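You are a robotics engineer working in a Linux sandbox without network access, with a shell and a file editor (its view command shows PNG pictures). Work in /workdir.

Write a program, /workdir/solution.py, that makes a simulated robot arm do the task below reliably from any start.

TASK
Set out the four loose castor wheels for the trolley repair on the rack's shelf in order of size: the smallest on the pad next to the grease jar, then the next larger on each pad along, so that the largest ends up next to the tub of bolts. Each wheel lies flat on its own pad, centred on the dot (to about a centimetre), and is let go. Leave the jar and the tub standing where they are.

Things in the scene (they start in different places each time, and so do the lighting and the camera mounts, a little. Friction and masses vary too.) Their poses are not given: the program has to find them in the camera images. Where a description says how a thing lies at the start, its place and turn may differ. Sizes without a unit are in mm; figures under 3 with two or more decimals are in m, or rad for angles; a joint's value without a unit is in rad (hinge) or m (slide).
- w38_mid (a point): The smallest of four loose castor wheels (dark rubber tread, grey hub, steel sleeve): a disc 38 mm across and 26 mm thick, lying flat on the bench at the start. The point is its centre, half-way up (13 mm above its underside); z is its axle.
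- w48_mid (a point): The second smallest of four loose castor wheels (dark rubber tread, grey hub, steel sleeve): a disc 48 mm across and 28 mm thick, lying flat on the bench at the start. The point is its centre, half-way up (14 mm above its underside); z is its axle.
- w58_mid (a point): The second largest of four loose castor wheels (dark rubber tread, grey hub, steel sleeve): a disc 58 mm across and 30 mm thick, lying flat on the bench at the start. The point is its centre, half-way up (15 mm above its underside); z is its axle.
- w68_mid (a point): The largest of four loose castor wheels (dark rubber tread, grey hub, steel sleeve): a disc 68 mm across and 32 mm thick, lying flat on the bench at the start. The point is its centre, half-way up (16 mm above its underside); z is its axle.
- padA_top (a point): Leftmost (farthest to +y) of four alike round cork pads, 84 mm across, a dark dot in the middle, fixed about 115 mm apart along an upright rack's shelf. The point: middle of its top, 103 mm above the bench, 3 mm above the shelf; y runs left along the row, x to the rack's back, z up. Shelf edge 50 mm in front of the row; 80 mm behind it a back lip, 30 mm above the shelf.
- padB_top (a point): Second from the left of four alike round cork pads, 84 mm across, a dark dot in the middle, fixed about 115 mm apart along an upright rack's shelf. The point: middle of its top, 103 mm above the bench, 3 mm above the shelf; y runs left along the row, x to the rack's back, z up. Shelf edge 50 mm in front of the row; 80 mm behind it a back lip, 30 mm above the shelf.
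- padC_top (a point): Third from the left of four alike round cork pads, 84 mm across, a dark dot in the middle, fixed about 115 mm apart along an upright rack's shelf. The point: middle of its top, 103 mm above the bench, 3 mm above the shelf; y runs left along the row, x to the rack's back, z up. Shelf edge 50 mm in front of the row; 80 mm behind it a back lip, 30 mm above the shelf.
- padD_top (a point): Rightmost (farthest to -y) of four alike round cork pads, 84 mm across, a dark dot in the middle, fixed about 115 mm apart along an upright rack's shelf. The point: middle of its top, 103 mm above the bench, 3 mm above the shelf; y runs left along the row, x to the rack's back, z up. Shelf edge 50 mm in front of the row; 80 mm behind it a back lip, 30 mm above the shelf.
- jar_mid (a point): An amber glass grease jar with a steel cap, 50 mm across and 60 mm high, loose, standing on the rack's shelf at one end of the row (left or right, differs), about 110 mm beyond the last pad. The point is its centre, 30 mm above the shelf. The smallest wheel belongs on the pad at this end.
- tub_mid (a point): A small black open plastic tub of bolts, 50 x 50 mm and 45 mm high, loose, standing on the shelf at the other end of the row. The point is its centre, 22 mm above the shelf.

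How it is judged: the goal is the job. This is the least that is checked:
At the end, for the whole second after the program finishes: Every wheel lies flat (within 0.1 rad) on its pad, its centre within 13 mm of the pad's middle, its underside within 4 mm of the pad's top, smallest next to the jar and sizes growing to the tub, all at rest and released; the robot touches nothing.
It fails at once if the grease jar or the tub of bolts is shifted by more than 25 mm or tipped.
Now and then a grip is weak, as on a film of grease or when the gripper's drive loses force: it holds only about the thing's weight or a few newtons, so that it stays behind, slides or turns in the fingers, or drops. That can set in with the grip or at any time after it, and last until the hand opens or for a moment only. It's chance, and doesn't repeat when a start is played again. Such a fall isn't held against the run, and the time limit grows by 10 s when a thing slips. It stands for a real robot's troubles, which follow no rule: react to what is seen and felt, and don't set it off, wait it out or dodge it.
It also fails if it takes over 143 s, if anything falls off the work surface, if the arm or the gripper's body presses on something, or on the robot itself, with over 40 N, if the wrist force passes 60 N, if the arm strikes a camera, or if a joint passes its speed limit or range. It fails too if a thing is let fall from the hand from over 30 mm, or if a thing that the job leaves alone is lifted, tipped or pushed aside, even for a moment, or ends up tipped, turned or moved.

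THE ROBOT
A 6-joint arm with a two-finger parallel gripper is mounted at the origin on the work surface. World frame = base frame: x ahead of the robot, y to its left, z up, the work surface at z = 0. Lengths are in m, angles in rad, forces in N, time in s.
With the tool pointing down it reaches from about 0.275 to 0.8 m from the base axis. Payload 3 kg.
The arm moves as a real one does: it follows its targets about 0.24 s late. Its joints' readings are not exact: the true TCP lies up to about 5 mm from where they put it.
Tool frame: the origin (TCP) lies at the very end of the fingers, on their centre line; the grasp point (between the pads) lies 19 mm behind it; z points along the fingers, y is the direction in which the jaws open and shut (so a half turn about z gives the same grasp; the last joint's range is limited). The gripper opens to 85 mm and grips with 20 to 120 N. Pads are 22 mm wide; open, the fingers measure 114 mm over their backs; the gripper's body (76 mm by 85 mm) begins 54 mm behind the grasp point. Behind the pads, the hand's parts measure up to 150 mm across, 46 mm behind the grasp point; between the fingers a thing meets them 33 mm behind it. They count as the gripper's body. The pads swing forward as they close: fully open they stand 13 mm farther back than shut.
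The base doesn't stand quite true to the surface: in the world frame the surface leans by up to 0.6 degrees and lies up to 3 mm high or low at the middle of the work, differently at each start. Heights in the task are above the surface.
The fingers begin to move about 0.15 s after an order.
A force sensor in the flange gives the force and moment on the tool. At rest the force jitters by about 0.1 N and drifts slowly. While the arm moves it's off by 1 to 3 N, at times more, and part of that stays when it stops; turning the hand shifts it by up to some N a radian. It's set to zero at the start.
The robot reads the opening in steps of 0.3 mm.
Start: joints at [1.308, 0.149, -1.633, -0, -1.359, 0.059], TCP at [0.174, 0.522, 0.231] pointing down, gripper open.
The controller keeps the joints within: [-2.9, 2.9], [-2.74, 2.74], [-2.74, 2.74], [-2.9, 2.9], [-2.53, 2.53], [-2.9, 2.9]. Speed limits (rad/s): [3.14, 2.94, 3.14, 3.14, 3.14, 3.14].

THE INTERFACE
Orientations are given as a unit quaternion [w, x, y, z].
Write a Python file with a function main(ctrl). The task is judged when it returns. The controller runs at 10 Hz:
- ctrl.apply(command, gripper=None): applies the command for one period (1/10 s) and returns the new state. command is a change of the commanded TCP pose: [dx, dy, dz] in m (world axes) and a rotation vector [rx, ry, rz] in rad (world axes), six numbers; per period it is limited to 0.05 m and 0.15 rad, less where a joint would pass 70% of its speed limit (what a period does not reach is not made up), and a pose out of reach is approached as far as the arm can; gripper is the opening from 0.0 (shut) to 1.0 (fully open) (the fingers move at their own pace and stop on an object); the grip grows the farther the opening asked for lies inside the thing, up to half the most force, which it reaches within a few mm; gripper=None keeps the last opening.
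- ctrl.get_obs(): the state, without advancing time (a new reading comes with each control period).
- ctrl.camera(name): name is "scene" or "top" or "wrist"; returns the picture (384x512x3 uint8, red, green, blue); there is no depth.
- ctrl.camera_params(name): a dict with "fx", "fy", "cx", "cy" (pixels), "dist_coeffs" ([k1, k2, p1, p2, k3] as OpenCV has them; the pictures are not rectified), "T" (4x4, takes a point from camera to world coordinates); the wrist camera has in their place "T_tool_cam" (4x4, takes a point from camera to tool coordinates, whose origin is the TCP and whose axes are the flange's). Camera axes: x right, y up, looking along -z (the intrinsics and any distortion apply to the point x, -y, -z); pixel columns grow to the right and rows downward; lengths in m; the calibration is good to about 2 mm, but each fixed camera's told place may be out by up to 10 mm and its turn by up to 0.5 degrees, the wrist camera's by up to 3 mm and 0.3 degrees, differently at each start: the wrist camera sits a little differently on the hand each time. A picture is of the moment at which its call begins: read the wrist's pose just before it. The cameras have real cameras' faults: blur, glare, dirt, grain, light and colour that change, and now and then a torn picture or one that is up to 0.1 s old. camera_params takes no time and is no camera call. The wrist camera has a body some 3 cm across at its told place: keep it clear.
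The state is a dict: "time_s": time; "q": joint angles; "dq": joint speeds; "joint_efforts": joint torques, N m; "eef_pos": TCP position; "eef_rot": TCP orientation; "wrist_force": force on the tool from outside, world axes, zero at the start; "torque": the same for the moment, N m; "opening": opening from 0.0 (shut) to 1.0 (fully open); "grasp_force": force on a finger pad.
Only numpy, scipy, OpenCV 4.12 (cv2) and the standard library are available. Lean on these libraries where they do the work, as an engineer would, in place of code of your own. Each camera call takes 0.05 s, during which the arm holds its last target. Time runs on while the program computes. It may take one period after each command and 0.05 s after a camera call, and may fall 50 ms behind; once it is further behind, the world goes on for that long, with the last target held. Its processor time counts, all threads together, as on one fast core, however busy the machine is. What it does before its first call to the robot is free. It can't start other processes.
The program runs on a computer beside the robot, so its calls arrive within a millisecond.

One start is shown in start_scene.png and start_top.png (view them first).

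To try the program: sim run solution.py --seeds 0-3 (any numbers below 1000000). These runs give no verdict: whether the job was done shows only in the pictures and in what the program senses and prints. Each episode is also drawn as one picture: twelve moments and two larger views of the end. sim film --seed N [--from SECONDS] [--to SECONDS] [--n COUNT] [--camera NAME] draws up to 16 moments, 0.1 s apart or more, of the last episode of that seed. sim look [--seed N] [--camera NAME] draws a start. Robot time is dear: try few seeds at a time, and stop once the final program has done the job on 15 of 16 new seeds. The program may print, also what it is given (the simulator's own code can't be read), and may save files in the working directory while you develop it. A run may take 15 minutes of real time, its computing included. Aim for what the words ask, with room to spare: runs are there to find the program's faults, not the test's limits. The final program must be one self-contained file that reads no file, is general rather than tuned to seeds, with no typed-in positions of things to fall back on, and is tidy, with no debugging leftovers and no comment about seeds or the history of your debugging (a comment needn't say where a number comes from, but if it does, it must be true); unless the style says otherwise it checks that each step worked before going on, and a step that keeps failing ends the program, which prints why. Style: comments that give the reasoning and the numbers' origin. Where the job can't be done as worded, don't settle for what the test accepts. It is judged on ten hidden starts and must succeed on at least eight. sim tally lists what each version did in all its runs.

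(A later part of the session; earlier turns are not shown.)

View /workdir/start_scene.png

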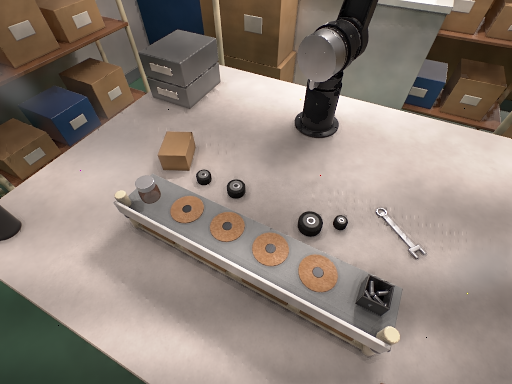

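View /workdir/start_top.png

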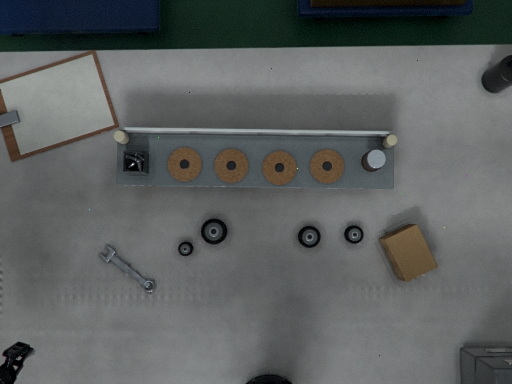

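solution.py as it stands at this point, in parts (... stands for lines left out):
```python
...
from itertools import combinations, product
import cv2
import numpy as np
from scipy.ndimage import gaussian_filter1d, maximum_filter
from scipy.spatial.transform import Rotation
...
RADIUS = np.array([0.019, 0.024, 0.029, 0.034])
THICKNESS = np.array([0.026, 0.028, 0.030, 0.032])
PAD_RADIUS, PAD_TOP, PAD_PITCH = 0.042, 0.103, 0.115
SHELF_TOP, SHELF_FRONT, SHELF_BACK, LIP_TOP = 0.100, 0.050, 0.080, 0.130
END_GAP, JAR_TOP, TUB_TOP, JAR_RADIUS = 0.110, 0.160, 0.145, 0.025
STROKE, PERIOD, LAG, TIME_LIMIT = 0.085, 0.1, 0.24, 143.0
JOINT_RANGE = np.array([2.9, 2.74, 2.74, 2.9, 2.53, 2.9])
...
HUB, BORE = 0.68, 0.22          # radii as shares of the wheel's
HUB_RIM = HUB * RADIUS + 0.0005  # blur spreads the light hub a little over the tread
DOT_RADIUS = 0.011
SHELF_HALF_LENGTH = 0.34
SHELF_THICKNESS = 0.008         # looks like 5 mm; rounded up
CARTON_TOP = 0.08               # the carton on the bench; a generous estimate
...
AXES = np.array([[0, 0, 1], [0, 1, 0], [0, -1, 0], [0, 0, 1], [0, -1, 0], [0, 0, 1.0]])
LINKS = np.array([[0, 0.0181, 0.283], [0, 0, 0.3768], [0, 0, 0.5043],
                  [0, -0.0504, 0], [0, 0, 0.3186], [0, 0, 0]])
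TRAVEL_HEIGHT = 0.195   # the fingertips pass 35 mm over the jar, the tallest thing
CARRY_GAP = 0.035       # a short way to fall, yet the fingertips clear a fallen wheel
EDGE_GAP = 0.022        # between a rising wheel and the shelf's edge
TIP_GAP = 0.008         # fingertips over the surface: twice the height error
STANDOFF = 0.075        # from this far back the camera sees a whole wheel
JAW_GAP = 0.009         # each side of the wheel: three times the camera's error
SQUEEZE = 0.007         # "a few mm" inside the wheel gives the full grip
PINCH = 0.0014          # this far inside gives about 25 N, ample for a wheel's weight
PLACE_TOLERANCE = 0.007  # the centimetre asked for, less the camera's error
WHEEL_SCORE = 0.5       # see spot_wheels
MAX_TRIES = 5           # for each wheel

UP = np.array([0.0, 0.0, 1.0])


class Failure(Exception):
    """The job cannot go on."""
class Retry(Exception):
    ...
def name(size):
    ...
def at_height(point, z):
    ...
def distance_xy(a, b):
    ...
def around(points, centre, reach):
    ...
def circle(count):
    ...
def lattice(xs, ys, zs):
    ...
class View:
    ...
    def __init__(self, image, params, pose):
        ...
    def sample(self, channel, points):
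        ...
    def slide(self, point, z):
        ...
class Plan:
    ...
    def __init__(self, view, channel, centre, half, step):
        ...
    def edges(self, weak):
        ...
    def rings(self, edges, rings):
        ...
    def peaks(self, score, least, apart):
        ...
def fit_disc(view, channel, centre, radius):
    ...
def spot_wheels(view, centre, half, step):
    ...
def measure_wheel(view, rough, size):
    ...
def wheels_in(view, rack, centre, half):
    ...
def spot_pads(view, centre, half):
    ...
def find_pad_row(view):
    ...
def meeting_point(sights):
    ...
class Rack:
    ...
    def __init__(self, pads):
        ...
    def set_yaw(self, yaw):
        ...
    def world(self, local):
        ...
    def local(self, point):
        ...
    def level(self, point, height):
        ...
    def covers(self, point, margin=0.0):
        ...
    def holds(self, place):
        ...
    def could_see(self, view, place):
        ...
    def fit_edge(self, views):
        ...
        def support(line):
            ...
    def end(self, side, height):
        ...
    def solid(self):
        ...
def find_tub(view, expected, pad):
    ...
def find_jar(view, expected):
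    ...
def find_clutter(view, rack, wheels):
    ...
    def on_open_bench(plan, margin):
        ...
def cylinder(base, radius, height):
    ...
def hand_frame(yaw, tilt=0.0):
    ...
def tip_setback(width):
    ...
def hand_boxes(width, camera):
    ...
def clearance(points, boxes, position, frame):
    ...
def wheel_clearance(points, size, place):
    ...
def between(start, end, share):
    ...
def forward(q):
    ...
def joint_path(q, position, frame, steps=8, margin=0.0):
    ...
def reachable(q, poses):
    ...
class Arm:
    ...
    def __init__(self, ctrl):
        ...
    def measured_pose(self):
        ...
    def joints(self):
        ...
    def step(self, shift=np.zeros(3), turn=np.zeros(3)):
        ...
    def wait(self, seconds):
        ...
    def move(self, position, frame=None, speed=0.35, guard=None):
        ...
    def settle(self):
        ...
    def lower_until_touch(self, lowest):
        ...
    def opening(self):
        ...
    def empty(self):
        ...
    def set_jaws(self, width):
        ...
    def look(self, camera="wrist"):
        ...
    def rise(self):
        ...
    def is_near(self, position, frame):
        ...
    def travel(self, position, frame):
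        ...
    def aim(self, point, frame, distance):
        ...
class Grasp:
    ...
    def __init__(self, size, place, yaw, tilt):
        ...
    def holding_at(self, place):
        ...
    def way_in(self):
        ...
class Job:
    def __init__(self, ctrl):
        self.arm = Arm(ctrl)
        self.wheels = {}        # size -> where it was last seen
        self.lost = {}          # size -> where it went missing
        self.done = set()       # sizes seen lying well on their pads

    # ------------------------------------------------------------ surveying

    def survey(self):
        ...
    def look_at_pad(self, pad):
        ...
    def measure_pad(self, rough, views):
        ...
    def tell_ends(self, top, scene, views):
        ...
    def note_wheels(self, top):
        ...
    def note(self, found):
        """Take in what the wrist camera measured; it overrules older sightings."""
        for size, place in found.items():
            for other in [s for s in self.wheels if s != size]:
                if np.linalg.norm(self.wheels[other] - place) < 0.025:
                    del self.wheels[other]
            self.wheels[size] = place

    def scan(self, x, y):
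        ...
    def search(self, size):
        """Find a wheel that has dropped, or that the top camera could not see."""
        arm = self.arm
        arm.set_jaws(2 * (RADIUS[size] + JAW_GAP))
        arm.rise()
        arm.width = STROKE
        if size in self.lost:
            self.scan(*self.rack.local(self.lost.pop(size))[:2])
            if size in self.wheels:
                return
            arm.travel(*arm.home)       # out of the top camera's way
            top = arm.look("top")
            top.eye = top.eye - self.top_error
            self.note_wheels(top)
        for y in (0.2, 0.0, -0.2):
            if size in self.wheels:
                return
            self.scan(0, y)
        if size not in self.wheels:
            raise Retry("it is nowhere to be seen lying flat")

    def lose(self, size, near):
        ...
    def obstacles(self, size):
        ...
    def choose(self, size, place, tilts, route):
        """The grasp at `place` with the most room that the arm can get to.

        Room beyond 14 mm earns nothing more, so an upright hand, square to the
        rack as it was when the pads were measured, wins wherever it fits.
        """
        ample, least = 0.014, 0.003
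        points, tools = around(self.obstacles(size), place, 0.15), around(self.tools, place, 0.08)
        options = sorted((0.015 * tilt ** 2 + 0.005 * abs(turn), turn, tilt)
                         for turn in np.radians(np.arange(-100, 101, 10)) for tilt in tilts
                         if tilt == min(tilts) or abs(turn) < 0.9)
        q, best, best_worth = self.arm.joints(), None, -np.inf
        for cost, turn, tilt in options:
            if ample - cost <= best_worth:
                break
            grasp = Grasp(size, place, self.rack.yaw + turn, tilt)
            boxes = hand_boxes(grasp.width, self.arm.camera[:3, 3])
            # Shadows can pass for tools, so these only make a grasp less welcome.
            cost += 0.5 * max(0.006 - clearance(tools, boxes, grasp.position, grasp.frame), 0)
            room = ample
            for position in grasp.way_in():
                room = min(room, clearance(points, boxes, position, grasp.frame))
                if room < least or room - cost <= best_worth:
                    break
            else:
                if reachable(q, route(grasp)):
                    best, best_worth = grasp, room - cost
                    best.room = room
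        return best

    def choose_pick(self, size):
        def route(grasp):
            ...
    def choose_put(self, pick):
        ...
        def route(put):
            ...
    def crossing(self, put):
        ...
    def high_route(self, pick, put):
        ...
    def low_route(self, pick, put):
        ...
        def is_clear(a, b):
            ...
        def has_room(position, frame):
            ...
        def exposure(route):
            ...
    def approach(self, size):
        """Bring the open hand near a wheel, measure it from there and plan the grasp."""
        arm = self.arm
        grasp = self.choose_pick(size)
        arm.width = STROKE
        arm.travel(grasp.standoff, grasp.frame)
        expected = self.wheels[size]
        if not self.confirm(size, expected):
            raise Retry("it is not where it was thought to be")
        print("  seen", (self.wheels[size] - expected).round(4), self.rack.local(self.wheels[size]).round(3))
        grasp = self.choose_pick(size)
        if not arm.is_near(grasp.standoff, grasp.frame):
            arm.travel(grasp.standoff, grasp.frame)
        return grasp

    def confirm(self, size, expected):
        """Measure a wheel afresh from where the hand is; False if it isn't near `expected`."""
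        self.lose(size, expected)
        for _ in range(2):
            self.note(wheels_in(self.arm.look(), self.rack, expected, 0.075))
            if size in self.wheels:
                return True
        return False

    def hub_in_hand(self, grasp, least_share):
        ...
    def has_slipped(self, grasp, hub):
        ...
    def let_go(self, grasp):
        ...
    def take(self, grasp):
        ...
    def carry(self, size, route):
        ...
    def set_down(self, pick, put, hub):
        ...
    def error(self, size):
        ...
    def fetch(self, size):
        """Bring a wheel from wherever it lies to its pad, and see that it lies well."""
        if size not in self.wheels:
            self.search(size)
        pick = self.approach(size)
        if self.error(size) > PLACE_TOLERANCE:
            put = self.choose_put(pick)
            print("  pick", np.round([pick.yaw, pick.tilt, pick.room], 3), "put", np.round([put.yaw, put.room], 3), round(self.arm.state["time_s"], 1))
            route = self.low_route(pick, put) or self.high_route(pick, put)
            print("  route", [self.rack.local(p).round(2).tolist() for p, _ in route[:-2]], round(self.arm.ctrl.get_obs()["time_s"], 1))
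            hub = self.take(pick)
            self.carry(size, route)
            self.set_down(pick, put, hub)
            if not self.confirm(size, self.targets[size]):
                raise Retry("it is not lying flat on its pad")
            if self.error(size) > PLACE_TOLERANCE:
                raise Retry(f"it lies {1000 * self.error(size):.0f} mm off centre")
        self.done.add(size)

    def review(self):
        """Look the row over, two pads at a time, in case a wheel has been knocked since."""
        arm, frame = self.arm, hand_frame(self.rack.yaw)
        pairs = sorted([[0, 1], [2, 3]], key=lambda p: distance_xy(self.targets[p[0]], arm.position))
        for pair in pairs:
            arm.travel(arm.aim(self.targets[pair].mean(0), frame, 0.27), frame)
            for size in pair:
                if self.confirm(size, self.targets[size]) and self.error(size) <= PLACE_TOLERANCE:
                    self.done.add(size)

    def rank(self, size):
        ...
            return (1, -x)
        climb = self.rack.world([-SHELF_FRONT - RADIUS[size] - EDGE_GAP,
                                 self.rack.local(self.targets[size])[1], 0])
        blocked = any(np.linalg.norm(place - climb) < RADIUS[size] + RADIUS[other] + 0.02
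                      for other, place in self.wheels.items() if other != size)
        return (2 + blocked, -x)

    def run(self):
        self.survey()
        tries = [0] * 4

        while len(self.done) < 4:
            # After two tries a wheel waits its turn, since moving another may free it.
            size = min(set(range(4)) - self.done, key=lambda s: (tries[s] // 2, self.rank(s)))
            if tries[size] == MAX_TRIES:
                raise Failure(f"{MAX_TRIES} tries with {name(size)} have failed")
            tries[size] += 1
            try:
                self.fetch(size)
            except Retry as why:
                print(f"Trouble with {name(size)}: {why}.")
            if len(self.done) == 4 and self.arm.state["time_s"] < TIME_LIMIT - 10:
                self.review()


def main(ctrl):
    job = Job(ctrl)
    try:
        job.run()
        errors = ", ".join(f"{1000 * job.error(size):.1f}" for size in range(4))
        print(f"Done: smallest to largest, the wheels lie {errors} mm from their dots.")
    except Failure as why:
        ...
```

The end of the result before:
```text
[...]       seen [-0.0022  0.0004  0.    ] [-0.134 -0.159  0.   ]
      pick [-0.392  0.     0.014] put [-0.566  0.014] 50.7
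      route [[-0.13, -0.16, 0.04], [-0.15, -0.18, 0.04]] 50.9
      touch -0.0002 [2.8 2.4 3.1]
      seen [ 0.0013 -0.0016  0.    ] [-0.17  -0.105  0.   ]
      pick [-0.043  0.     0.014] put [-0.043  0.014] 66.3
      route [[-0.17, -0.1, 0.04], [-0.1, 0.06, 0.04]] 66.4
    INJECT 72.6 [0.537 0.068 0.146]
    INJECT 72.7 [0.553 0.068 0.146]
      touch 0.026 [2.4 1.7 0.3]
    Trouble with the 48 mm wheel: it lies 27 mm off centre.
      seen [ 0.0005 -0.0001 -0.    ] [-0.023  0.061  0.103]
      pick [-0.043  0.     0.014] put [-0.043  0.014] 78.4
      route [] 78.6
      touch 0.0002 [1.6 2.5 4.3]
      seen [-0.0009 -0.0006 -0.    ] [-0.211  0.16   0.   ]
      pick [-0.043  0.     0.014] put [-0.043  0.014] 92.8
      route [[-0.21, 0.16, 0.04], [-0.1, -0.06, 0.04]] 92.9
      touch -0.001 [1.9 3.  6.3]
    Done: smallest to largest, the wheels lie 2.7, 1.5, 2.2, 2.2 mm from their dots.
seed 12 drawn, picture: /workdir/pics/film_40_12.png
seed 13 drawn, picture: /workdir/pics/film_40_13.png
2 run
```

```bash
cd /workdir; python3 -c "
import pickle,numpy as np
L=pickle.load(open('d/r30118.pkl','rb'))['L']
for o in L:
  if 24.5<o['time_s']<26.5 or 113.5<o['time_s']<116: print(round(o['time_s'],2),(o['eef_pos']*1e3).round(1),o['wrist_force'].round(1),round(o['opening']*85,1),round(o['grasp_force'],1),round(o['g']*85,1))"; sim film --seed 12 --from 53.2 --to 54.7 --n 16 --camera scene
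```

View /workdir/pics/film_40_12.png

```text
24.52 [494.6 186.8   5.1] [-1.8  0.3 16.2] 57.1 22.5 56.6
24.77 [494.6 186.8   5. ] [-1.8  0.4 16.1] 57.1 22.5 56.6
24.87 [494.6 186.8   5.1] [-1.9  0.3 16.1] 57.1 22.5 56.6
24.97 [494.6 186.8   5.1] [2.7 2.6 8.2] 57.1 22.4 56.6
25.07 [493.2 186.2   6.4] [-0.4  1.2 -2.3] 57.1 23.0 51.0
25.17 [492.5 185.8   9.9] [-0.1  2.3 -1.9] 56.1 63.8 51.0
25.27 [492.8 186.   12.7] [-0.3  1.6 -1.7] 56.1 63.8 51.0
25.37 [492.9 186.   14.3] [-0.5  1.3 -2.2] 56.1 63.8 51.0
25.47 [492.9 186.   14.9] [-0.5  1.4 -2. ] 56.9 26.4 51.0
25.57 [492.8 186.   15.2] [-0.3  1.6 -2.1] 56.9 25.7 51.0
25.67 [492.8 186.   15.4] [-0.7  2.1 -1.7] 56.9 25.6 51.0
25.92 [494.2 186.6  16.5] [-0.5  2.3 -1.5] 56.9 25.6 51.0
26.02 [494.3 186.6  16.6] [-0.7  2.  -1.5] 56.9 25.6 51.0
26.12 [494.3 186.7  16.6] [-0.6  1.9 -1.6] 56.9 25.6 51.0
26.22 [494.3 186.7  16.6] [-0.5  2.2 -1.4] 56.9 25.6 51.0
26.32 [495.  187.   16.5] [-0.3  2.2 -1.1] 56.9 25.7 51.0
26.42 [495.9 187.4  14.4] [-0.3  1.7 -1.7] 56.9 25.7 51.0
113.53 [570.5 131.  108.1] [-0.   1.8  0.4] 70.3 0.0 56.6
113.62 [570.5 131.  108.1] [-1.7  2.1 10.5] 57.4 12.7 56.6
113.72 [570.5 131.  108.2] [-3.5  2.3 12.6] 57.1 23.1 56.6
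113.97 [570.6 131.  108.2] [-3.2  2.1 12.9] 57.1 23.1 56.6
114.08 [570.6 130.9 108.2] [-3.1  2.3 13. ] 57.1 23.1 56.6
114.17 [570.5 130.9 108.2] [ 1.1  3.4 10.4] 57.1 23.1 56.6
114.28 [569.7 130.7 108.2] [4.  3.3 8.1] 57.1 23.1 51.0
114.38 [567.4 130.  108.9] [ 0.3  1.3 -2.9] 56.1 63.8 51.0
114.47 [567.  129.9 111.5] [ 0.4  1.3 -0.9] 56.1 63.8 51.0
114.58 [568.7 130.4 115.3] [-0.3  1.4 -1.3] 56.1 63.8 51.0
114.67 [569.7 130.8 117.7] [-0.3  1.3 -1.7] 56.9 24.9 51.0
114.78 [570.1 130.8 118.8] [-0.4  1.9 -1.6] 57.1 24.0 51.0
114.88 [570.2 130.8 119.3] [-0.4  1.7 -1.5] 57.1 24.0 51.0
114.97 [570.3 130.9 119.6] [-0.3  1.8 -1.4] 57.1 24.0 51.0
115.08 [570.4 130.9 119.7] [-0.4  1.7 -1.5] 57.1 24.0 51.0
115.33 [570.5 131.  119.9] [-0.3  1.9 -2. ] 57.1 24.0 51.0
115.42 [570.5 131.  119.9] [-0.3  1.8 -2. ] 57.1 24.0 51.0
115.53 [570.5 130.9 119.9] [-0.4  2.1 -1.8] 57.1 24.0 51.0
115.62 [570.5 131.  119.9] [-0.5  1.9 -1.7] 57.1 24.0 51.0
115.72 [571.2 131.2 119.9] [-0.3  1.7 -1.8] 57.1 24.0 51.0
115.83 [573.1 131.7 119.8] [-0.6  2.1 -0.8] 57.1 24.0 51.0
115.92 [573.5 131.8 118. ] [ 0.2  1.8 -1.3] 57.1 24.0 51.0
picture: /workdir/pics/part_7_12.png
```

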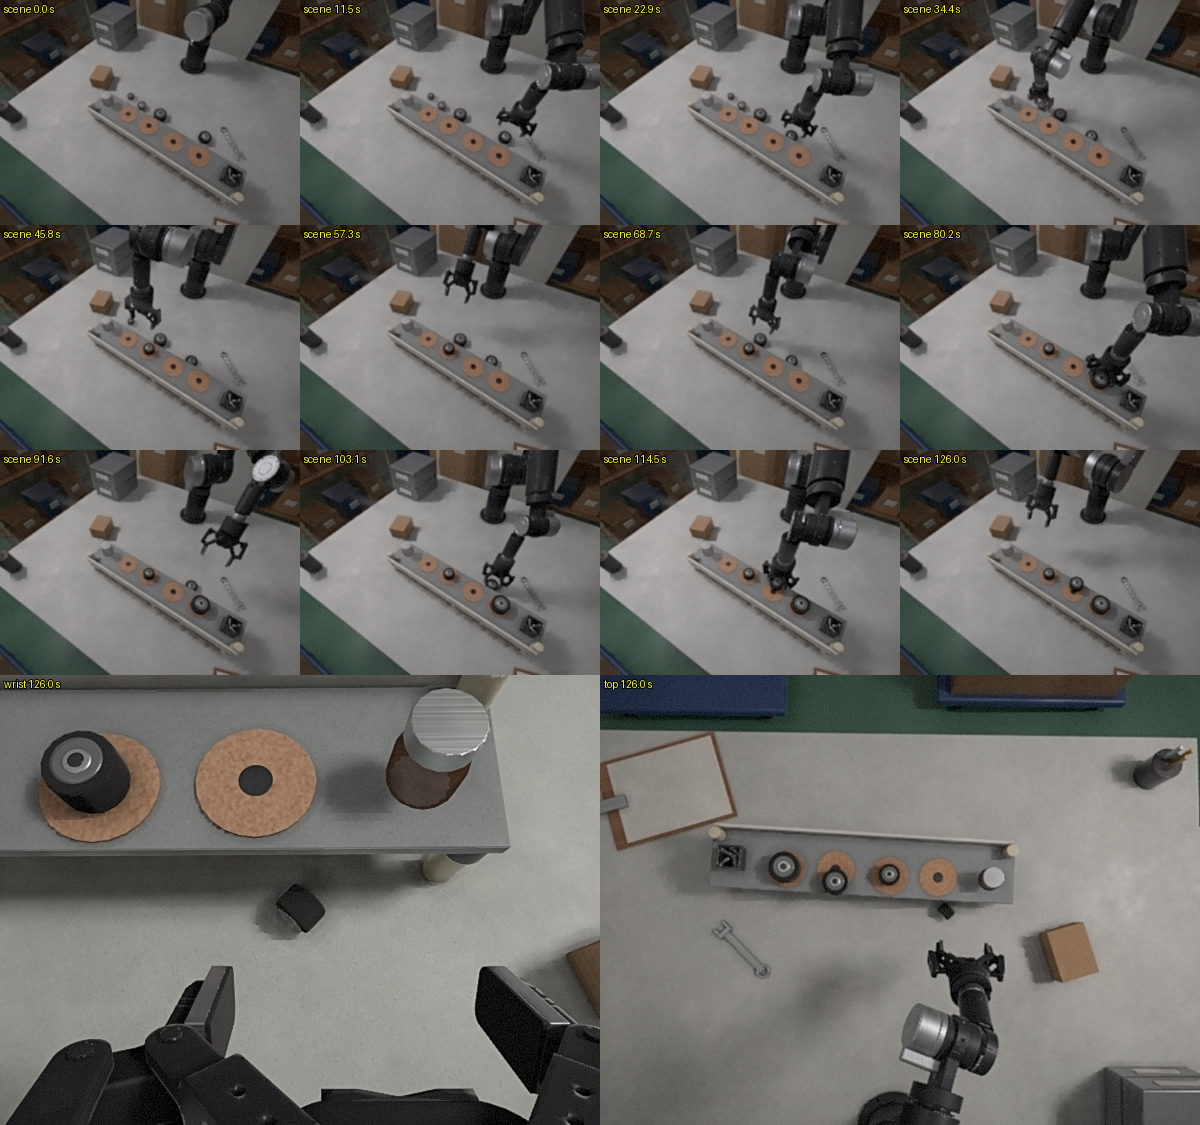

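```bash
cd /workdir; python3 - <<'E'
import re
exec(open('ed.py').read())
s=re.sub(r'''\n *print\((["'])(ends|top|  [a-z]+)\1.*''','',s)
rep("                    best.room = room\n","")
rep("                    del self.wheels[other]\n","                    self.lose(other, place)\n")
rep('''        for y in (0.2, 0.0, -0.2):
            if size in self.wheels:
                return
            self.scan(0, y)
        if size not in self.wheels:
''','''        # Two rows of pictures cover the bench from the rack to the arm's inner reach.
        for x, y in ((-0.09, 0.2), (-0.09, 0), (-0.09, -0.2), (-0.2, -0.2), (-0.2, 0), (-0.2, 0.2)):
            if size in self.wheels:
                return
            self.scan(x, y)
        if size not in self.wheels:
            self.tries[size] += 1       # a search in vain is slow, so it counts twice
''')
rep('''        self.lose(size, expected)
        for _ in range(2):
            self.note(wheels_in(self.arm.look(), self.rack, expected, 0.075))
            if size in self.wheels:
                return True
        return False
''','''        arm = self.arm
        self.lose(size, expected)
        self.note(wheels_in(arm.look(), self.rack, expected, 0.075))
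        aside = arm.position + self.rack.axes @ [-0.025, 0, 0.03]
        if size not in self.wheels and reachable(arm.joints(), [(aside, arm.frame)]):
            arm.move(aside)     # out of the line of any glare or dirt on the lens
            arm.settle()
            self.note(wheels_in(arm.look(), self.rack, expected, 0.075))
        return size in self.wheels
''')
rep('''        self.done = set()       # sizes seen lying well on their pads
''','''        self.done = set()       # sizes seen lying well on their pads
        self.tries = [0] * 4
        self.reviewed = False   # the whole row, since a wheel was last handled
''')
rep('''            hub = self.take(pick)
''','''            self.reviewed = False
            hub = self.take(pick)
''')
rep('''                    self.done.add(size)

    def rank''','''                    self.done.add(size)
        self.reviewed = True

    def rank''')
between("    def run(self):","def main",'''    def run(self):
        self.survey()
        while len(self.done) < 4:
            # After two tries a wheel waits its turn, since moving another may free it.
            size = min(set(range(4)) - self.done,
                       key=lambda s: (self.tries[s] // 2, self.rank(s)))
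            self.tries[size] += 1
            try:
                self.fetch(size)
            except Retry as why:
                print(f"Trouble with {name(size)}: {why}.")
                if self.tries[size] >= MAX_TRIES:
                    raise Failure(f"every try with {name(size)} has failed") from why
            # The review takes 5 s, and is of use only with time left to mend something.
            if (len(self.done) == 4 and not self.reviewed
                    and self.arm.state["time_s"] < TIME_LIMIT - 20):
                self.review()


''')
rep("MAX_TRIES = 5 ","MAX_TRIES = 6 ")
save()
E
cat solution.py; awk 'length>100' solution.py
```

```text
"""Set four castor wheels on the rack's pads, smallest next to the grease jar.

The top camera gives the rough layout; the wrist camera measures everything that
the hand has to meet.  Each grasp is chosen against a model of the hand, because
a wheel can lie so near the shelf that only a leaning hand reaches it.  Every
wheel is checked in the fingers and again on its pad, and is fetched anew if it
has slipped, dropped or come to lie off centre.

Units are m, rad, N and s.  A wheel's place is the middle of its underside.
"""
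from itertools import combinations, product

import cv2
import numpy as np
from scipy.ndimage import gaussian_filter1d, maximum_filter
from scipy.spatial.transform import Rotation

# Sizes from the task.  Wheels are numbered 0 (smallest) to 3.
RADIUS = np.array([0.019, 0.024, 0.029, 0.034])
THICKNESS = np.array([0.026, 0.028, 0.030, 0.032])
PAD_RADIUS, PAD_TOP, PAD_PITCH = 0.042, 0.103, 0.115
SHELF_TOP, SHELF_FRONT, SHELF_BACK, LIP_TOP = 0.100, 0.050, 0.080, 0.130
END_GAP, JAR_TOP, TUB_TOP, JAR_RADIUS = 0.110, 0.160, 0.145, 0.025
STROKE, PERIOD, LAG, TIME_LIMIT = 0.085, 0.1, 0.24, 143.0
JOINT_RANGE = np.array([2.9, 2.74, 2.74, 2.9, 2.53, 2.9])

# Sizes measured in the pictures.
HUB, BORE = 0.68, 0.22          # radii as shares of the wheel's
HUB_RIM = HUB * RADIUS + 0.0005  # blur spreads the light hub a little over the tread
DOT_RADIUS = 0.011
SHELF_HALF_LENGTH = 0.34
SHELF_THICKNESS = 0.008         # looks like 5 mm; rounded up
CARTON_TOP = 0.08               # the carton on the bench; a generous estimate

# Joint axes and link vectors, fitted to logged joint angles and TCP poses.
AXES = np.array([[0, 0, 1], [0, 1, 0], [0, -1, 0], [0, 0, 1], [0, -1, 0], [0, 0, 1.0]])
LINKS = np.array([[0, 0.0181, 0.283], [0, 0, 0.3768], [0, 0, 0.5043],
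                  [0, -0.0504, 0], [0, 0, 0.3186], [0, 0, 0]])

TRAVEL_HEIGHT = 0.195   # the fingertips pass 35 mm over the jar, the tallest thing
CARRY_GAP = 0.035       # a short way to fall, yet the fingertips clear a fallen wheel
EDGE_GAP = 0.022        # between a rising wheel and the shelf's edge
TIP_GAP = 0.008         # fingertips over the surface: twice the height error
STANDOFF = 0.075        # from this far back the camera sees a whole wheel
JAW_GAP = 0.009         # each side of the wheel: three times the camera's error
SQUEEZE = 0.007         # "a few mm" inside the wheel gives the full grip
PINCH = 0.0014          # this far inside gives about 25 N, ample for a wheel's weight
PLACE_TOLERANCE = 0.007  # the centimetre asked for, less the camera's error
WHEEL_SCORE = 0.5       # see spot_wheels
MAX_TRIES = 6           # for each wheel

UP = np.array([0.0, 0.0, 1.0])


class Failure(Exception):
    """The job cannot go on."""


class Retry(Exception):
    """A step went wrong in a way that a fresh look and a fresh grasp can mend."""


def name(size):
    return f"the {2000 * RADIUS[size]:.0f} mm wheel"


def at_height(point, z):
    return np.array([point[0], point[1], z])


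def distance_xy(a, b):
    return np.hypot(a[0] - b[0], a[1] - b[1])


def around(points, centre, reach):
    return points[np.linalg.norm(points[:, :2] - centre[:2], axis=1) < reach]


def circle(count):
    angle = np.linspace(0, 2 * np.pi, count, endpoint=False)
    return np.c_[np.cos(angle), np.sin(angle), np.zeros(count)]


def lattice(xs, ys, zs):
    return np.stack(np.meshgrid(xs, ys, zs, indexing="ij"), -1).reshape(-1, 3)


# ---------------------------------------------------------------- pictures

class View:
    """A picture together with the pose of the camera that took it."""

    def __init__(self, image, params, pose):
        self.params, self.axes, self.eye = params, pose[:3, :3], pose[:3, 3]
        self.rgb = image.astype(np.float32)
        red, green, blue = cv2.split(self.rgb)
        # Logarithms and ratios keep contrasts the same in bright and dim light;
        # the added constants keep the grain of black pixels from counting.
        self.shade = np.log(green + 16)
        self.warmth = (red - blue) / (red + green + blue + 24)
        self.redness = np.log(red + 16) - self.shade

    def sample(self, channel, points):
        """Values at a 2-D array of world points; NaN outside the picture."""
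        p = self.params
        local = (points - self.eye) @ self.axes
        depth = np.maximum(-local[..., 2], 1e-3)
        x, y = local[..., 0] / depth, -local[..., 1] / depth
        k1, k2, p1, p2, k3 = p["dist_coeffs"]
        r2 = np.minimum(x * x + y * y, 2.0)
        gain = 1 + r2 * (k1 + r2 * (k2 + r2 * k3))
        u = p["fx"] * (x * gain + 2 * p1 * x * y + p2 * (r2 + 2 * x * x)) + p["cx"]
        v = p["fy"] * (y * gain + 2 * p2 * x * y + p1 * (r2 + 2 * y * y)) + p["cy"]
        return cv2.remap(channel, u.astype(np.float32), v.astype(np.float32),
                         cv2.INTER_LINEAR, borderValue=(np.nan,) * 4)

    def slide(self, point, z):
        """Where the line of sight through a point meets the height z."""
        return self.eye + (point - self.eye) * (z - self.eye[2]) / (point[2] - self.eye[2])


class Plan:
    """A picture redrawn to scale on a level plane, where discs are circles."""

    def __init__(self, view, channel, centre, half, step):
        xs, ys = (np.arange(-h, h + step / 2, step) for h in np.broadcast_to(half, 2))
        self.points = lattice(xs, ys, [0.0]).reshape(len(xs), len(ys), 3) + centre
        self.image = view.sample(channel, self.points)
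        self.step = step

    def edges(self, weak):
        """Edge directions, faded where the change per cell is under `weak`."""
        smooth = cv2.GaussianBlur(self.image, (5, 5), 0.8)
        slope = np.nan_to_num(np.gradient(smooth))
        return slope / (np.hypot(*slope) + weak)

    def rings(self, edges, rings):
        """Agreement, -1 to 1, with concentric edges given as (radius, weight).

        A positive weight asks for values that rise outwards.
        """
        reach = int(max(radius for radius, _ in rings) / self.step) + 3
        cells = np.mgrid[-reach:reach + 1, -reach:reach + 1].astype(np.float32)
        rho = np.hypot(*cells) + 1e-6
        kernel = 0
        for radius, weight in rings:
            band = np.exp(-0.5 * ((rho - radius / self.step) / 0.6) ** 2)
            kernel = kernel + weight * band / band.sum()
        return sum(cv2.filter2D(e, -1, kernel * c / rho, borderType=cv2.BORDER_CONSTANT)
                   for e, c in zip(edges, cells))

    def peaks(self, score, least, apart):
        """Cells of the local maxima, best first."""
        top = maximum_filter(score, 2 * int(apart / self.step) + 1)
        cells = map(tuple, np.argwhere((score == top) & (score > least)))
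        return sorted(cells, key=lambda cell: -score[cell])


def fit_disc(view, channel, centre, radius):
    """Fit the rim of a level disc that is brighter than its surround.

    Returns its centre at the given height, its radius there, and the share of
    the rim that lies on the circle (chance alone gives about 0.4).
    """
    spokes = circle(72)
    design = np.c_[spokes[:, :2], np.ones(len(spokes))]
    centre = np.array(centre, float)
    for span in (0.0035, 0.002):
        radii = radius + np.arange(-span, span, 0.0001)
        profile = view.sample(channel, centre + spokes[:, None] * radii[:, None])
        seen = np.isfinite(profile).all(1)
        slope = gaussian_filter1d(np.nan_to_num(profile), 5, order=1, mode="nearest")
        rim = radii[slope.argmin(1)]
        weight = seen.astype(float)
        for _ in range(8):      # reweighting drops spokes spoilt by glare or a finger
            fit = np.linalg.lstsq(design * weight[:, None], rim * weight, rcond=None)[0]
            miss = np.abs(design @ fit - rim)
            weight = seen / (1 + (miss / 0.0007) ** 2)
        centre[:2] += fit[:2]
        radius = fit[2]
    return centre, radius, np.mean(seen & (miss < 0.0007))


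def spot_wheels(view, centre, half, step):
    """Things that look like a flat wheel resting at the height of `centre`.

    Returns (place, score for each size), best first.  The pattern is a dark
    bore, a light hub, a dark tread and a lighter surround.  A wheel scores 0.7
    to 0.9, or about 0.6 when half hidden; other things score under 0.47.
    """
    top = centre + THICKNESS.mean() * UP
    plan = Plan(view, view.shade, top, half, step)
    edges = plan.edges(0.03)
    scores = np.array([plan.rings(edges, [(BORE * r, 0.15), (HUB * r, -0.5), (r, 0.35)])
                       for r in RADIUS])
    nearby = maximum_filter(scores, (1, 3, 3))
    return [(at_height(plan.points[cell], centre[2]), nearby[:, cell[0], cell[1]])
            for cell in plan.peaks(scores.max(0), WHEEL_SCORE, 0.025)]


def measure_wheel(view, rough, size):
    """The exact place of a flat wheel of this size near `rough`, or None."""
    hub = view.slide(rough + THICKNESS.mean() * UP, rough[2] + THICKNESS[size])
    hub, radius, share = fit_disc(view, view.shade, hub, HUB_RIM[size])
    # Neighbouring sizes differ by 15 % or more.
    if share > 0.75 and abs(radius / HUB_RIM[size] - 1) < 0.07:
        return at_height(hub, rough[2])
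    return None


def wheels_in(view, rack, centre, half):
    """Size -> exact place of the flat wheels in part of a wrist picture.

    `centre` is on the bench or on the shelf.  A wheel on the other level would
    pass for one of another size, so the line of sight must agree with the level.
    """
    found = {}
    for rough, scores in spot_wheels(view, centre, half, 0.0015)[:6]:
        size = int(scores.argmax())
        if rack.could_see(view, rough):
            place = measure_wheel(view, rack.level(rough, rack.local(centre)[2]), size)
            if place is not None:
                found.setdefault(size, place)
    return found


def spot_pads(view, centre, half):
    """Centres and scores of things that look like a cork pad with its dot."""
    plan = Plan(view, view.warmth, centre, half, 0.002)
    score = plan.rings(plan.edges(0.004), [(PAD_RADIUS, -0.7), (DOT_RADIUS, 0.3)])
    return [(plan.points[cell], score[cell]) for cell in plan.peaks(score, 0.25, 0.04)]


def find_pad_row(view):
    """The four pads, left to right, in a picture of all that the arm can reach."""
    spots = spot_pads(view, np.array([0.54, 0.0, PAD_TOP]), (0.28, 0.5))[:9]
    spots.sort(key=lambda spot: -spot[0][1])
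    rows = []
    for four in combinations(spots, 4):
        pads = np.array([pad for pad, _ in four])
        steps = np.diff(pads, axis=0)
        even = np.abs(steps - steps.mean(0)).max() < 0.025
        if even and abs(np.linalg.norm(steps.mean(0)) - PAD_PITCH) < 0.015:
            rows.append((sum(score for _, score in four), pads))
    return max(rows, key=lambda row: row[0])[1] if rows else None


def meeting_point(sights):
    """The point nearest to several lines of sight, each (eye, point on it)."""
    normal, target = np.zeros((3, 3)), np.zeros(3)
    for eye, point in sights:
        ray = (point - eye) / np.linalg.norm(point - eye)
        across = np.eye(3) - np.outer(ray, ray)
        normal += across
        target += across @ eye
    return np.linalg.solve(normal, target)


# ---------------------------------------------------------------- the rack

class Rack:
    """The rack's frame: origin on the bench under the middle of the row, x to the back."""

    def __init__(self, pads):
        self.pads = pads
        middle = pads.mean(0)
        along = np.polyfit([1.5, 0.5, -0.5, -1.5], pads, 1)[0]
        self.origin = middle - PAD_TOP * UP
        self.set_yaw(np.arctan2(-along[0], along[1]))
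        # The bench leans by 0.6 degrees at most.
        self.lean = np.clip(along[2] / PAD_PITCH, -0.0105, 0.0105)

    def set_yaw(self, yaw):
        self.yaw = yaw
        self.axes = Rotation.from_euler("z", yaw).as_matrix()

    def world(self, local):
        local = np.asarray(local, float)
        return self.origin + local @ self.axes.T + self.lean * local[..., 1:2] * UP

    def local(self, point):
        local = (point - self.origin) @ self.axes
        return local - self.lean * local[..., 1:2] * UP

    def level(self, point, height):
        """The point at a given height over the bench, above or below `point`."""
        return self.world(at_height(self.local(point), height))

    def covers(self, point, margin=0.0):
        x, y, _ = np.moveaxis(self.local(point), -1, 0)
        return ((x > -SHELF_FRONT - margin) & (x < SHELF_BACK + margin)
                & (np.abs(y) < SHELF_HALF_LENGTH + margin))

    def holds(self, place):
        return self.local(place)[2] > SHELF_TOP / 2

    def could_see(self, view, place):
        """Whether a wheel could rest at this place and show its hub in this view."""
        if self.holds(place):
            return self.covers(place)
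        shelf = self.level(place, SHELF_TOP)[2]
        return not self.covers(view.slide(place + THICKNESS.mean() * UP, shelf), -0.012)

    def fit_edge(self, views):
        """Align the frame with the shelf's edge; the pads stray some mm from their line."""
        offsets = np.arange(-0.012, 0.012, 0.0005)
        ys = np.arange(-0.26, 0.26, 0.004)
        points = self.world(lattice(offsets - SHELF_FRONT, ys, [SHELF_TOP]))
        points = points.reshape(len(offsets), len(ys), 3)
        strength = 0
        for view in views:
            colour = np.log(view.sample(view.rgb, points) + 8)
            change = np.linalg.norm(gaussian_filter1d(colour, 1.5, axis=0, order=1), axis=2)
            change = np.nan_to_num(change)
            strength = strength + change / (change + 0.01)   # length counts, not contrast
        rows = np.arange(len(offsets))

        def support(line):
            row = np.interp(line[0] - line[1] * ys, offsets, rows).round().astype(int)
            return strength[row, np.arange(len(ys))].sum()

        offset, turn = max(product(np.arange(-0.006, 0.0061, 0.0005),
                                   np.arange(-0.03, 0.031, 0.002)), key=support)
        self.origin = self.world([offset, 0, 0])
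        self.set_yaw(self.yaw + turn)

    def end(self, side, height):
        """Where the thing beyond the left (0) or right (1) end pad is expected."""
        y = self.local(self.pads[-side])[1] + END_GAP * (1 - 2 * side)
        return self.world([0.0, y, height])

    def solid(self):
        """Points on the shelf, its front edge, its back lip and the frames at its ends."""
        ys = np.arange(-SHELF_HALF_LENGTH, SHELF_HALF_LENGTH, 0.012)
        xs = np.arange(-SHELF_FRONT, SHELF_BACK, 0.012)
        ends = np.outer([-1, 1], [SHELF_HALF_LENGTH, SHELF_HALF_LENGTH - 0.035]).ravel()
        return self.world(np.vstack([
            lattice(xs, ys, [SHELF_TOP]),
            lattice([-SHELF_FRONT], ys + 0.006, [SHELF_TOP, SHELF_TOP - SHELF_THICKNESS]),
            lattice([SHELF_BACK - 0.003], ys, [LIP_TOP]),
            lattice(xs, ends, np.arange(0.01, SHELF_TOP, 0.02))]))


def find_tub(view, expected, pad):
    """Where the tub would be at this end, and how much the thing there looks like it.
< truncated lines 346-805 >
...g

    def obstacles(self, size):
        """Points on everything but this wheel."""
        others = [cylinder(place, RADIUS[s], THICKNESS[s])
                  for s, place in self.wheels.items() if s != size]
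        return np.vstack([self.fixtures, self.carton] + others)

    def choose(self, size, place, tilts, route):
        """The grasp at `place` with the most room that the arm can get to.

        Room beyond 14 mm earns nothing more, so an upright hand, square to the
        rack as it was when the pads were measured, wins wherever it fits.
        """
        ample, least = 0.014, 0.003
        points, tools = around(self.obstacles(size), place, 0.15), around(self.tools, place, 0.08)
        options = sorted((0.015 * tilt ** 2 + 0.005 * abs(turn), turn, tilt)
                         for turn in np.radians(np.arange(-100, 101, 10)) for tilt in tilts
                         if tilt == min(tilts) or abs(turn) < 0.9)
        q, best, best_worth = self.arm.joints(), None, -np.inf
        for cost, turn, tilt in options:
            if ample - cost <= best_worth:
                break
            grasp = Grasp(size, place, self.rack.yaw + turn, tilt)
            boxes = hand_boxes(grasp.width, self.arm.camera[:3, 3])
            # Shadows can pass for tools, so these only make a grasp less welcome.
            cost += 0.5 * max(0.006 - clearance(tools, boxes, grasp.position, grasp.frame), 0)
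            room = ample
            for position in grasp.way_in():
                room = min(room, clearance(points, boxes, position, grasp.frame))
                if room < least or room - cost <= best_worth:
                    break
            else:
                if reachable(q, route(grasp)):
                    best, best_worth = grasp, room - cost
        return best

    def choose_pick(self, size):
        def route(grasp):
            return [(position, grasp.frame) for position in (
                at_height(grasp.standoff, TRAVEL_HEIGHT), grasp.clear, grasp.position)]

        tilts = (0.0, 0.15, 0.3, 0.42, 0.52, 0.6, 0.68, 0.76, 0.84)
        grasp = self.choose(size, self.wheels[size], tilts, route)
        if grasp is None:
            self.lose(size, self.wheels[size])      # the sighting may have been poor
            raise Retry("the hand has no room to reach it")
        return grasp

    def choose_put(self, pick):
        """The wheel stays flat only if the hand keeps its lean; its turn is free."""
        def route(put):
            return self.high_route(pick, put) + [(put.position, put.frame), (put.clear, put.frame)]

        put = self.choose(pick.size, self.targets[pick.size], [pick.tilt], route)
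        if put is None:
            raise Retry("the hand has no room at its pad")
        return put

    def crossing(self, put):
        """The poses before and after the wheel passes over the shelf's edge to its pad."""
        x = -SHELF_FRONT - RADIUS[put.size] - EDGE_GAP
        before = self.rack.world([x, self.rack.local(put.place)[1], PAD_TOP + CARRY_GAP])
        return [put.holding_at(before), put.holding_at(put.place + CARRY_GAP * UP)]

    def high_route(self, pick, put):
        """The way to the pad along the front of the rack, over all that is on the bench."""
        rack, height = self.rack, PAD_TOP + CARRY_GAP
        crossing = self.crossing(put)
        if rack.holds(pick.place):
            if distance_xy(pick.place, put.place) < PAD_RADIUS:     # only off centre
                return [pick.holding_at(pick.place + CARRY_GAP * UP), crossing[1]]
            height += THICKNESS.max()
        x, y, _ = rack.local(pick.place + pick.clear - pick.position)
        x = min(x, -SHELF_FRONT - RADIUS[put.size] - EDGE_GAP)
        return [(pick.clear, pick.frame), pick.holding_at(rack.world([x, y, height]))] + crossing

    def low_route(self, pick, put):
        """The way to the pad just above the bench, round the other things; or None.

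        A wheel that drops from the shelf's height, or on another wheel, can tumble
        out of reach under the rack.  From low down it is likely to stay flat.
        """
        rack, size = self.rack, pick.size
        if rack.holds(pick.place) or len(self.wheels) < 4:
            return None
        points = self.obstacles(size)
        boxes = hand_boxes(2 * RADIUS[size], self.arm.camera[:3, 3])
        start, crossing = (pick.raised, pick.frame), self.crossing(put)
        held = (pick.place - pick.position) @ pick.frame
        verdicts = {}

        def is_clear(a, b):
            key = id(a), id(b)      # the candidates share most of their legs
            if key not in verdicts:
                count = int(np.linalg.norm(b[0] - a[0]) / 0.015) + 3
                verdicts[key] = all(has_room(*between(a, b, share))
                                    for share in np.linspace(0, 1, count))
            return verdicts[key]

        def has_room(position, frame):
            # 12 mm allows for the arm cutting corners; the start may be tighter.
            needed = min(0.012, 0.002 + 0.4 * np.linalg.norm(position - start[0]))
            near = around(points, position, 0.13)
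            return (wheel_clearance(near, size, position + frame @ held) > needed
                    and clearance(near, boxes, position, frame) > needed)

        def exposure(route):
            # A leg's time goes with the root of its length; the climb counts most.
            legs = np.diff([pose[0] for pose in [start] + route + crossing[:1]], axis=0)
            seconds = np.sqrt(np.linalg.norm(legs, axis=1))
            return seconds.sum() + 5 * seconds[-1]

        # Candidates: a spot to climb from, reached directly or by way of one corner.
        rows = -SHELF_FRONT - RADIUS[size] - EDGE_GAP - np.arange(0, 0.17, 0.04)
        from_y, to_y = rack.local(pick.place)[1], rack.local(put.place)[1]
        climbs = [put.holding_at(place) for place in rack.world(
            lattice(rows[:4], to_y + np.array([0, -0.05, 0.05, -0.1, 0.1]), [CARRY_GAP]))]
        corners = [pick.holding_at(place) for place in rack.world(
            lattice(rows, np.linspace(from_y, to_y, 4), [CARRY_GAP]))]
        routes = [[climb] for climb in climbs] + [list(pair) for pair in product(corners, climbs)]
        q = self.arm.joints()
        for route in sorted(routes, key=exposure):
            poses = [start] + route + crossing
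            if (all(is_clear(*poses[i:i + 2]) for i in reversed(range(len(route) + 1)))
                    and reachable(q, [(pick.clear, pick.frame)] + poses)):
                return poses
        return None

    # ------------------------------------------------------------ handling

    def approach(self, size):
        """Bring the open hand near a wheel, measure it from there and plan the grasp."""
        arm = self.arm
        grasp = self.choose_pick(size)
        arm.width = STROKE
        arm.travel(grasp.standoff, grasp.frame)
        expected = self.wheels[size]
        if not self.confirm(size, expected):
            raise Retry("it is not where it was thought to be")
        grasp = self.choose_pick(size)
        if not arm.is_near(grasp.standoff, grasp.frame):
            arm.travel(grasp.standoff, grasp.frame)
        return grasp

    def confirm(self, size, expected):
        """Measure a wheel afresh from where the hand is; False if it isn't near `expected`."""
        arm = self.arm
        self.lose(size, expected)
        self.note(wheels_in(arm.look(), self.rack, expected, 0.075))
        aside = arm.position + self.rack.axes @ [-0.025, 0, 0.03]
        if size not in self.wheels and reachable(arm.joints(), [(aside, arm.frame)]):
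            arm.move(aside)     # out of the line of any glare or dirt on the lens
            arm.settle()
            self.note(wheels_in(arm.look(), self.rack, expected, 0.075))
        return size in self.wheels

    def hub_in_hand(self, grasp, least_share):
        """The held wheel's hub in the tool frame; None if it is not where the grasp put it."""
        view = self.arm.look()
        position, frame = self.arm.measured_pose()
        local = (grasp.place + THICKNESS[grasp.size] * UP - grasp.position) @ grasp.frame
        hub, radius, share = fit_disc(view, view.shade, position + frame @ local,
                                      HUB_RIM[grasp.size])
        if share < least_share or abs(radius / HUB_RIM[grasp.size] - 1) > 0.09:
            return None
        return (hub - position) @ frame

    def has_slipped(self, grasp, hub):
        """Whether the hub has left the place in the hand where it was seen at first.

        The camera looks on from the side, so a slide of 3 mm moves it by about 1.5 mm.
        """
        now = self.hub_in_hand(grasp, 0.55)
        return now is None or hub is None or np.linalg.norm(now - hub) > 0.0015

    def let_go(self, grasp):
        """Open the hand and back away from the wheel."""
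        self.arm.set_jaws(grasp.width)
        self.arm.move(self.arm.position + grasp.clear - grasp.position, speed=0.15)

    def take(self, grasp):
        """Grip a wheel and lift it a little.  Returns its hub in the tool frame, if seen."""
        arm, diameter = self.arm, 2 * RADIUS[grasp.size]
        arm.width = grasp.width
        arm.move(grasp.clear, grasp.frame)
        if not arm.move(grasp.position, speed=0.08, guard=10):
            arm.move(grasp.clear)
            raise Retry("the hand met something on its way in")
        arm.settle()
        # The pads swing forward as they squeeze, and a full grip would press the
        # wheel down with 40 N; so it is pinched first and squeezed once it is up.
        arm.set_jaws(diameter - PINCH)
        if abs(arm.opening() - diameter) > 0.004:
            self.let_go(grasp)
            raise Retry("the fingers did not close to its width")
        hub = self.hub_in_hand(grasp, 0.7)
        arm.move(grasp.lifted)
        arm.set_jaws(diameter - SQUEEZE)
        arm.settle()
        slipped = hub is not None and self.has_slipped(grasp, hub)
        if slipped or arm.state["grasp_force"] < 35:    # a sound grip reads about 60 N
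            if not slipped:
                arm.move(grasp.position + 0.003 * UP, speed=0.025, guard=5)
            arm.lower_until_touch(grasp.position[2])
            self.let_go(grasp)
            raise Retry("the grip did not hold")
        return hub

    def carry(self, size, route):
        arm = self.arm
        for position, frame in route:
            arm.move(position, frame, speed=0.3)
            if arm.empty():
                self.lose(size, arm.last_held_at)
                raise Retry("it dropped out of the fingers")
        arm.settle()

    def set_down(self, pick, put, hub):
        """Lower the wheel until its pad carries it, and leave it there."""
        arm, goal = self.arm, put.position.copy()
        if hub is not None:     # aim the wheel, rather than the hand, at the dot
            goal[:2] = (put.place - put.frame @ hub)[:2]
        # A wheel that has slid can hang lower by as much of it as the fingers held.
        slack = THICKNESS[pick.size] - TIP_GAP if self.has_slipped(pick, hub) else 0
        arm.move(goal + (0.006 + slack) * UP, speed=0.03, guard=5)
        arm.settle()
        arm.lower_until_touch(goal[2] - 0.005)
        self.let_go(put)
        arm.rise()
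        arm.settle()

    def error(self, size):
        return np.linalg.norm(self.wheels[size] - self.targets[size])

    def fetch(self, size):
        """Bring a wheel from wherever it lies to its pad, and see that it lies well."""
        if size not in self.wheels:
            self.search(size)
        pick = self.approach(size)
        if self.error(size) > PLACE_TOLERANCE:
            put = self.choose_put(pick)
            route = self.low_route(pick, put) or self.high_route(pick, put)
            self.reviewed = False
            hub = self.take(pick)
            self.carry(size, route)
            self.set_down(pick, put, hub)
            if not self.confirm(size, self.targets[size]):
                raise Retry("it is not lying flat on its pad")
            if self.error(size) > PLACE_TOLERANCE:
                raise Retry(f"it lies {1000 * self.error(size):.0f} mm off centre")
        self.done.add(size)

    def review(self):
        """Look the row over, two pads at a time, in case a wheel has been knocked since."""
        arm, frame = self.arm, hand_frame(self.rack.yaw)
        pairs = sorted([[0, 1], [2, 3]], key=lambda p: distance_xy(self.targets[p[0]], arm.position))
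        for pair in pairs:
            arm.travel(arm.aim(self.targets[pair].mean(0), frame, 0.27), frame)
            for size in pair:
                if self.confirm(size, self.targets[size]) and self.error(size) <= PLACE_TOLERANCE:
                    self.done.add(size)
        self.reviewed = True

    def rank(self, size):
        """Sort key for the order of work.

        A missing wheel goes first, lest the hand run into it, and then any at the
        shelf's edge, while the shelf is bare.  Of the rest, those go first that
        need not be lifted over another wheel lying in front of their pad.
        """
        if size not in self.wheels:
            return (0, 0.0)
        x = self.rack.local(self.wheels[size])[0]
        if x > -SHELF_FRONT - 0.02:
            return (1, -x)
        climb = self.rack.world([-SHELF_FRONT - RADIUS[size] - EDGE_GAP,
                                 self.rack.local(self.targets[size])[1], 0])
        blocked = any(np.linalg.norm(place - climb) < RADIUS[size] + RADIUS[other] + 0.02
                      for other, place in self.wheels.items() if other != size)
        return (2 + blocked, -x)

    def run(self):
        self.survey()
        while len(self.done) < 4:
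            # After two tries a wheel waits its turn, since moving another may free it.
            size = min(set(range(4)) - self.done,
                       key=lambda s: (self.tries[s] // 2, self.rank(s)))
            self.tries[size] += 1
            try:
                self.fetch(size)
            except Retry as why:
                print(f"Trouble with {name(size)}: {why}.")
                if self.tries[size] >= MAX_TRIES:
                    raise Failure(f"every try with {name(size)} has failed") from why
            # The review takes 5 s, and is of use only with time left to mend something.
            if (len(self.done) == 4 and not self.reviewed
                    and self.arm.state["time_s"] < TIME_LIMIT - 20):
                self.review()


def main(ctrl):
    job = Job(ctrl)
    try:
        job.run()
        errors = ", ".join(f"{1000 * job.error(size):.1f}" for size in range(4))
        print(f"Done: smallest to largest, the wheels lie {errors} mm from their dots.")
    except Failure as why:
        print(f"Stopped: {why}.")
        pairs = sorted([[0, 1], [2, 3]], key=lambda p: distance_xy(self.targets[p[0]], arm.position))
```

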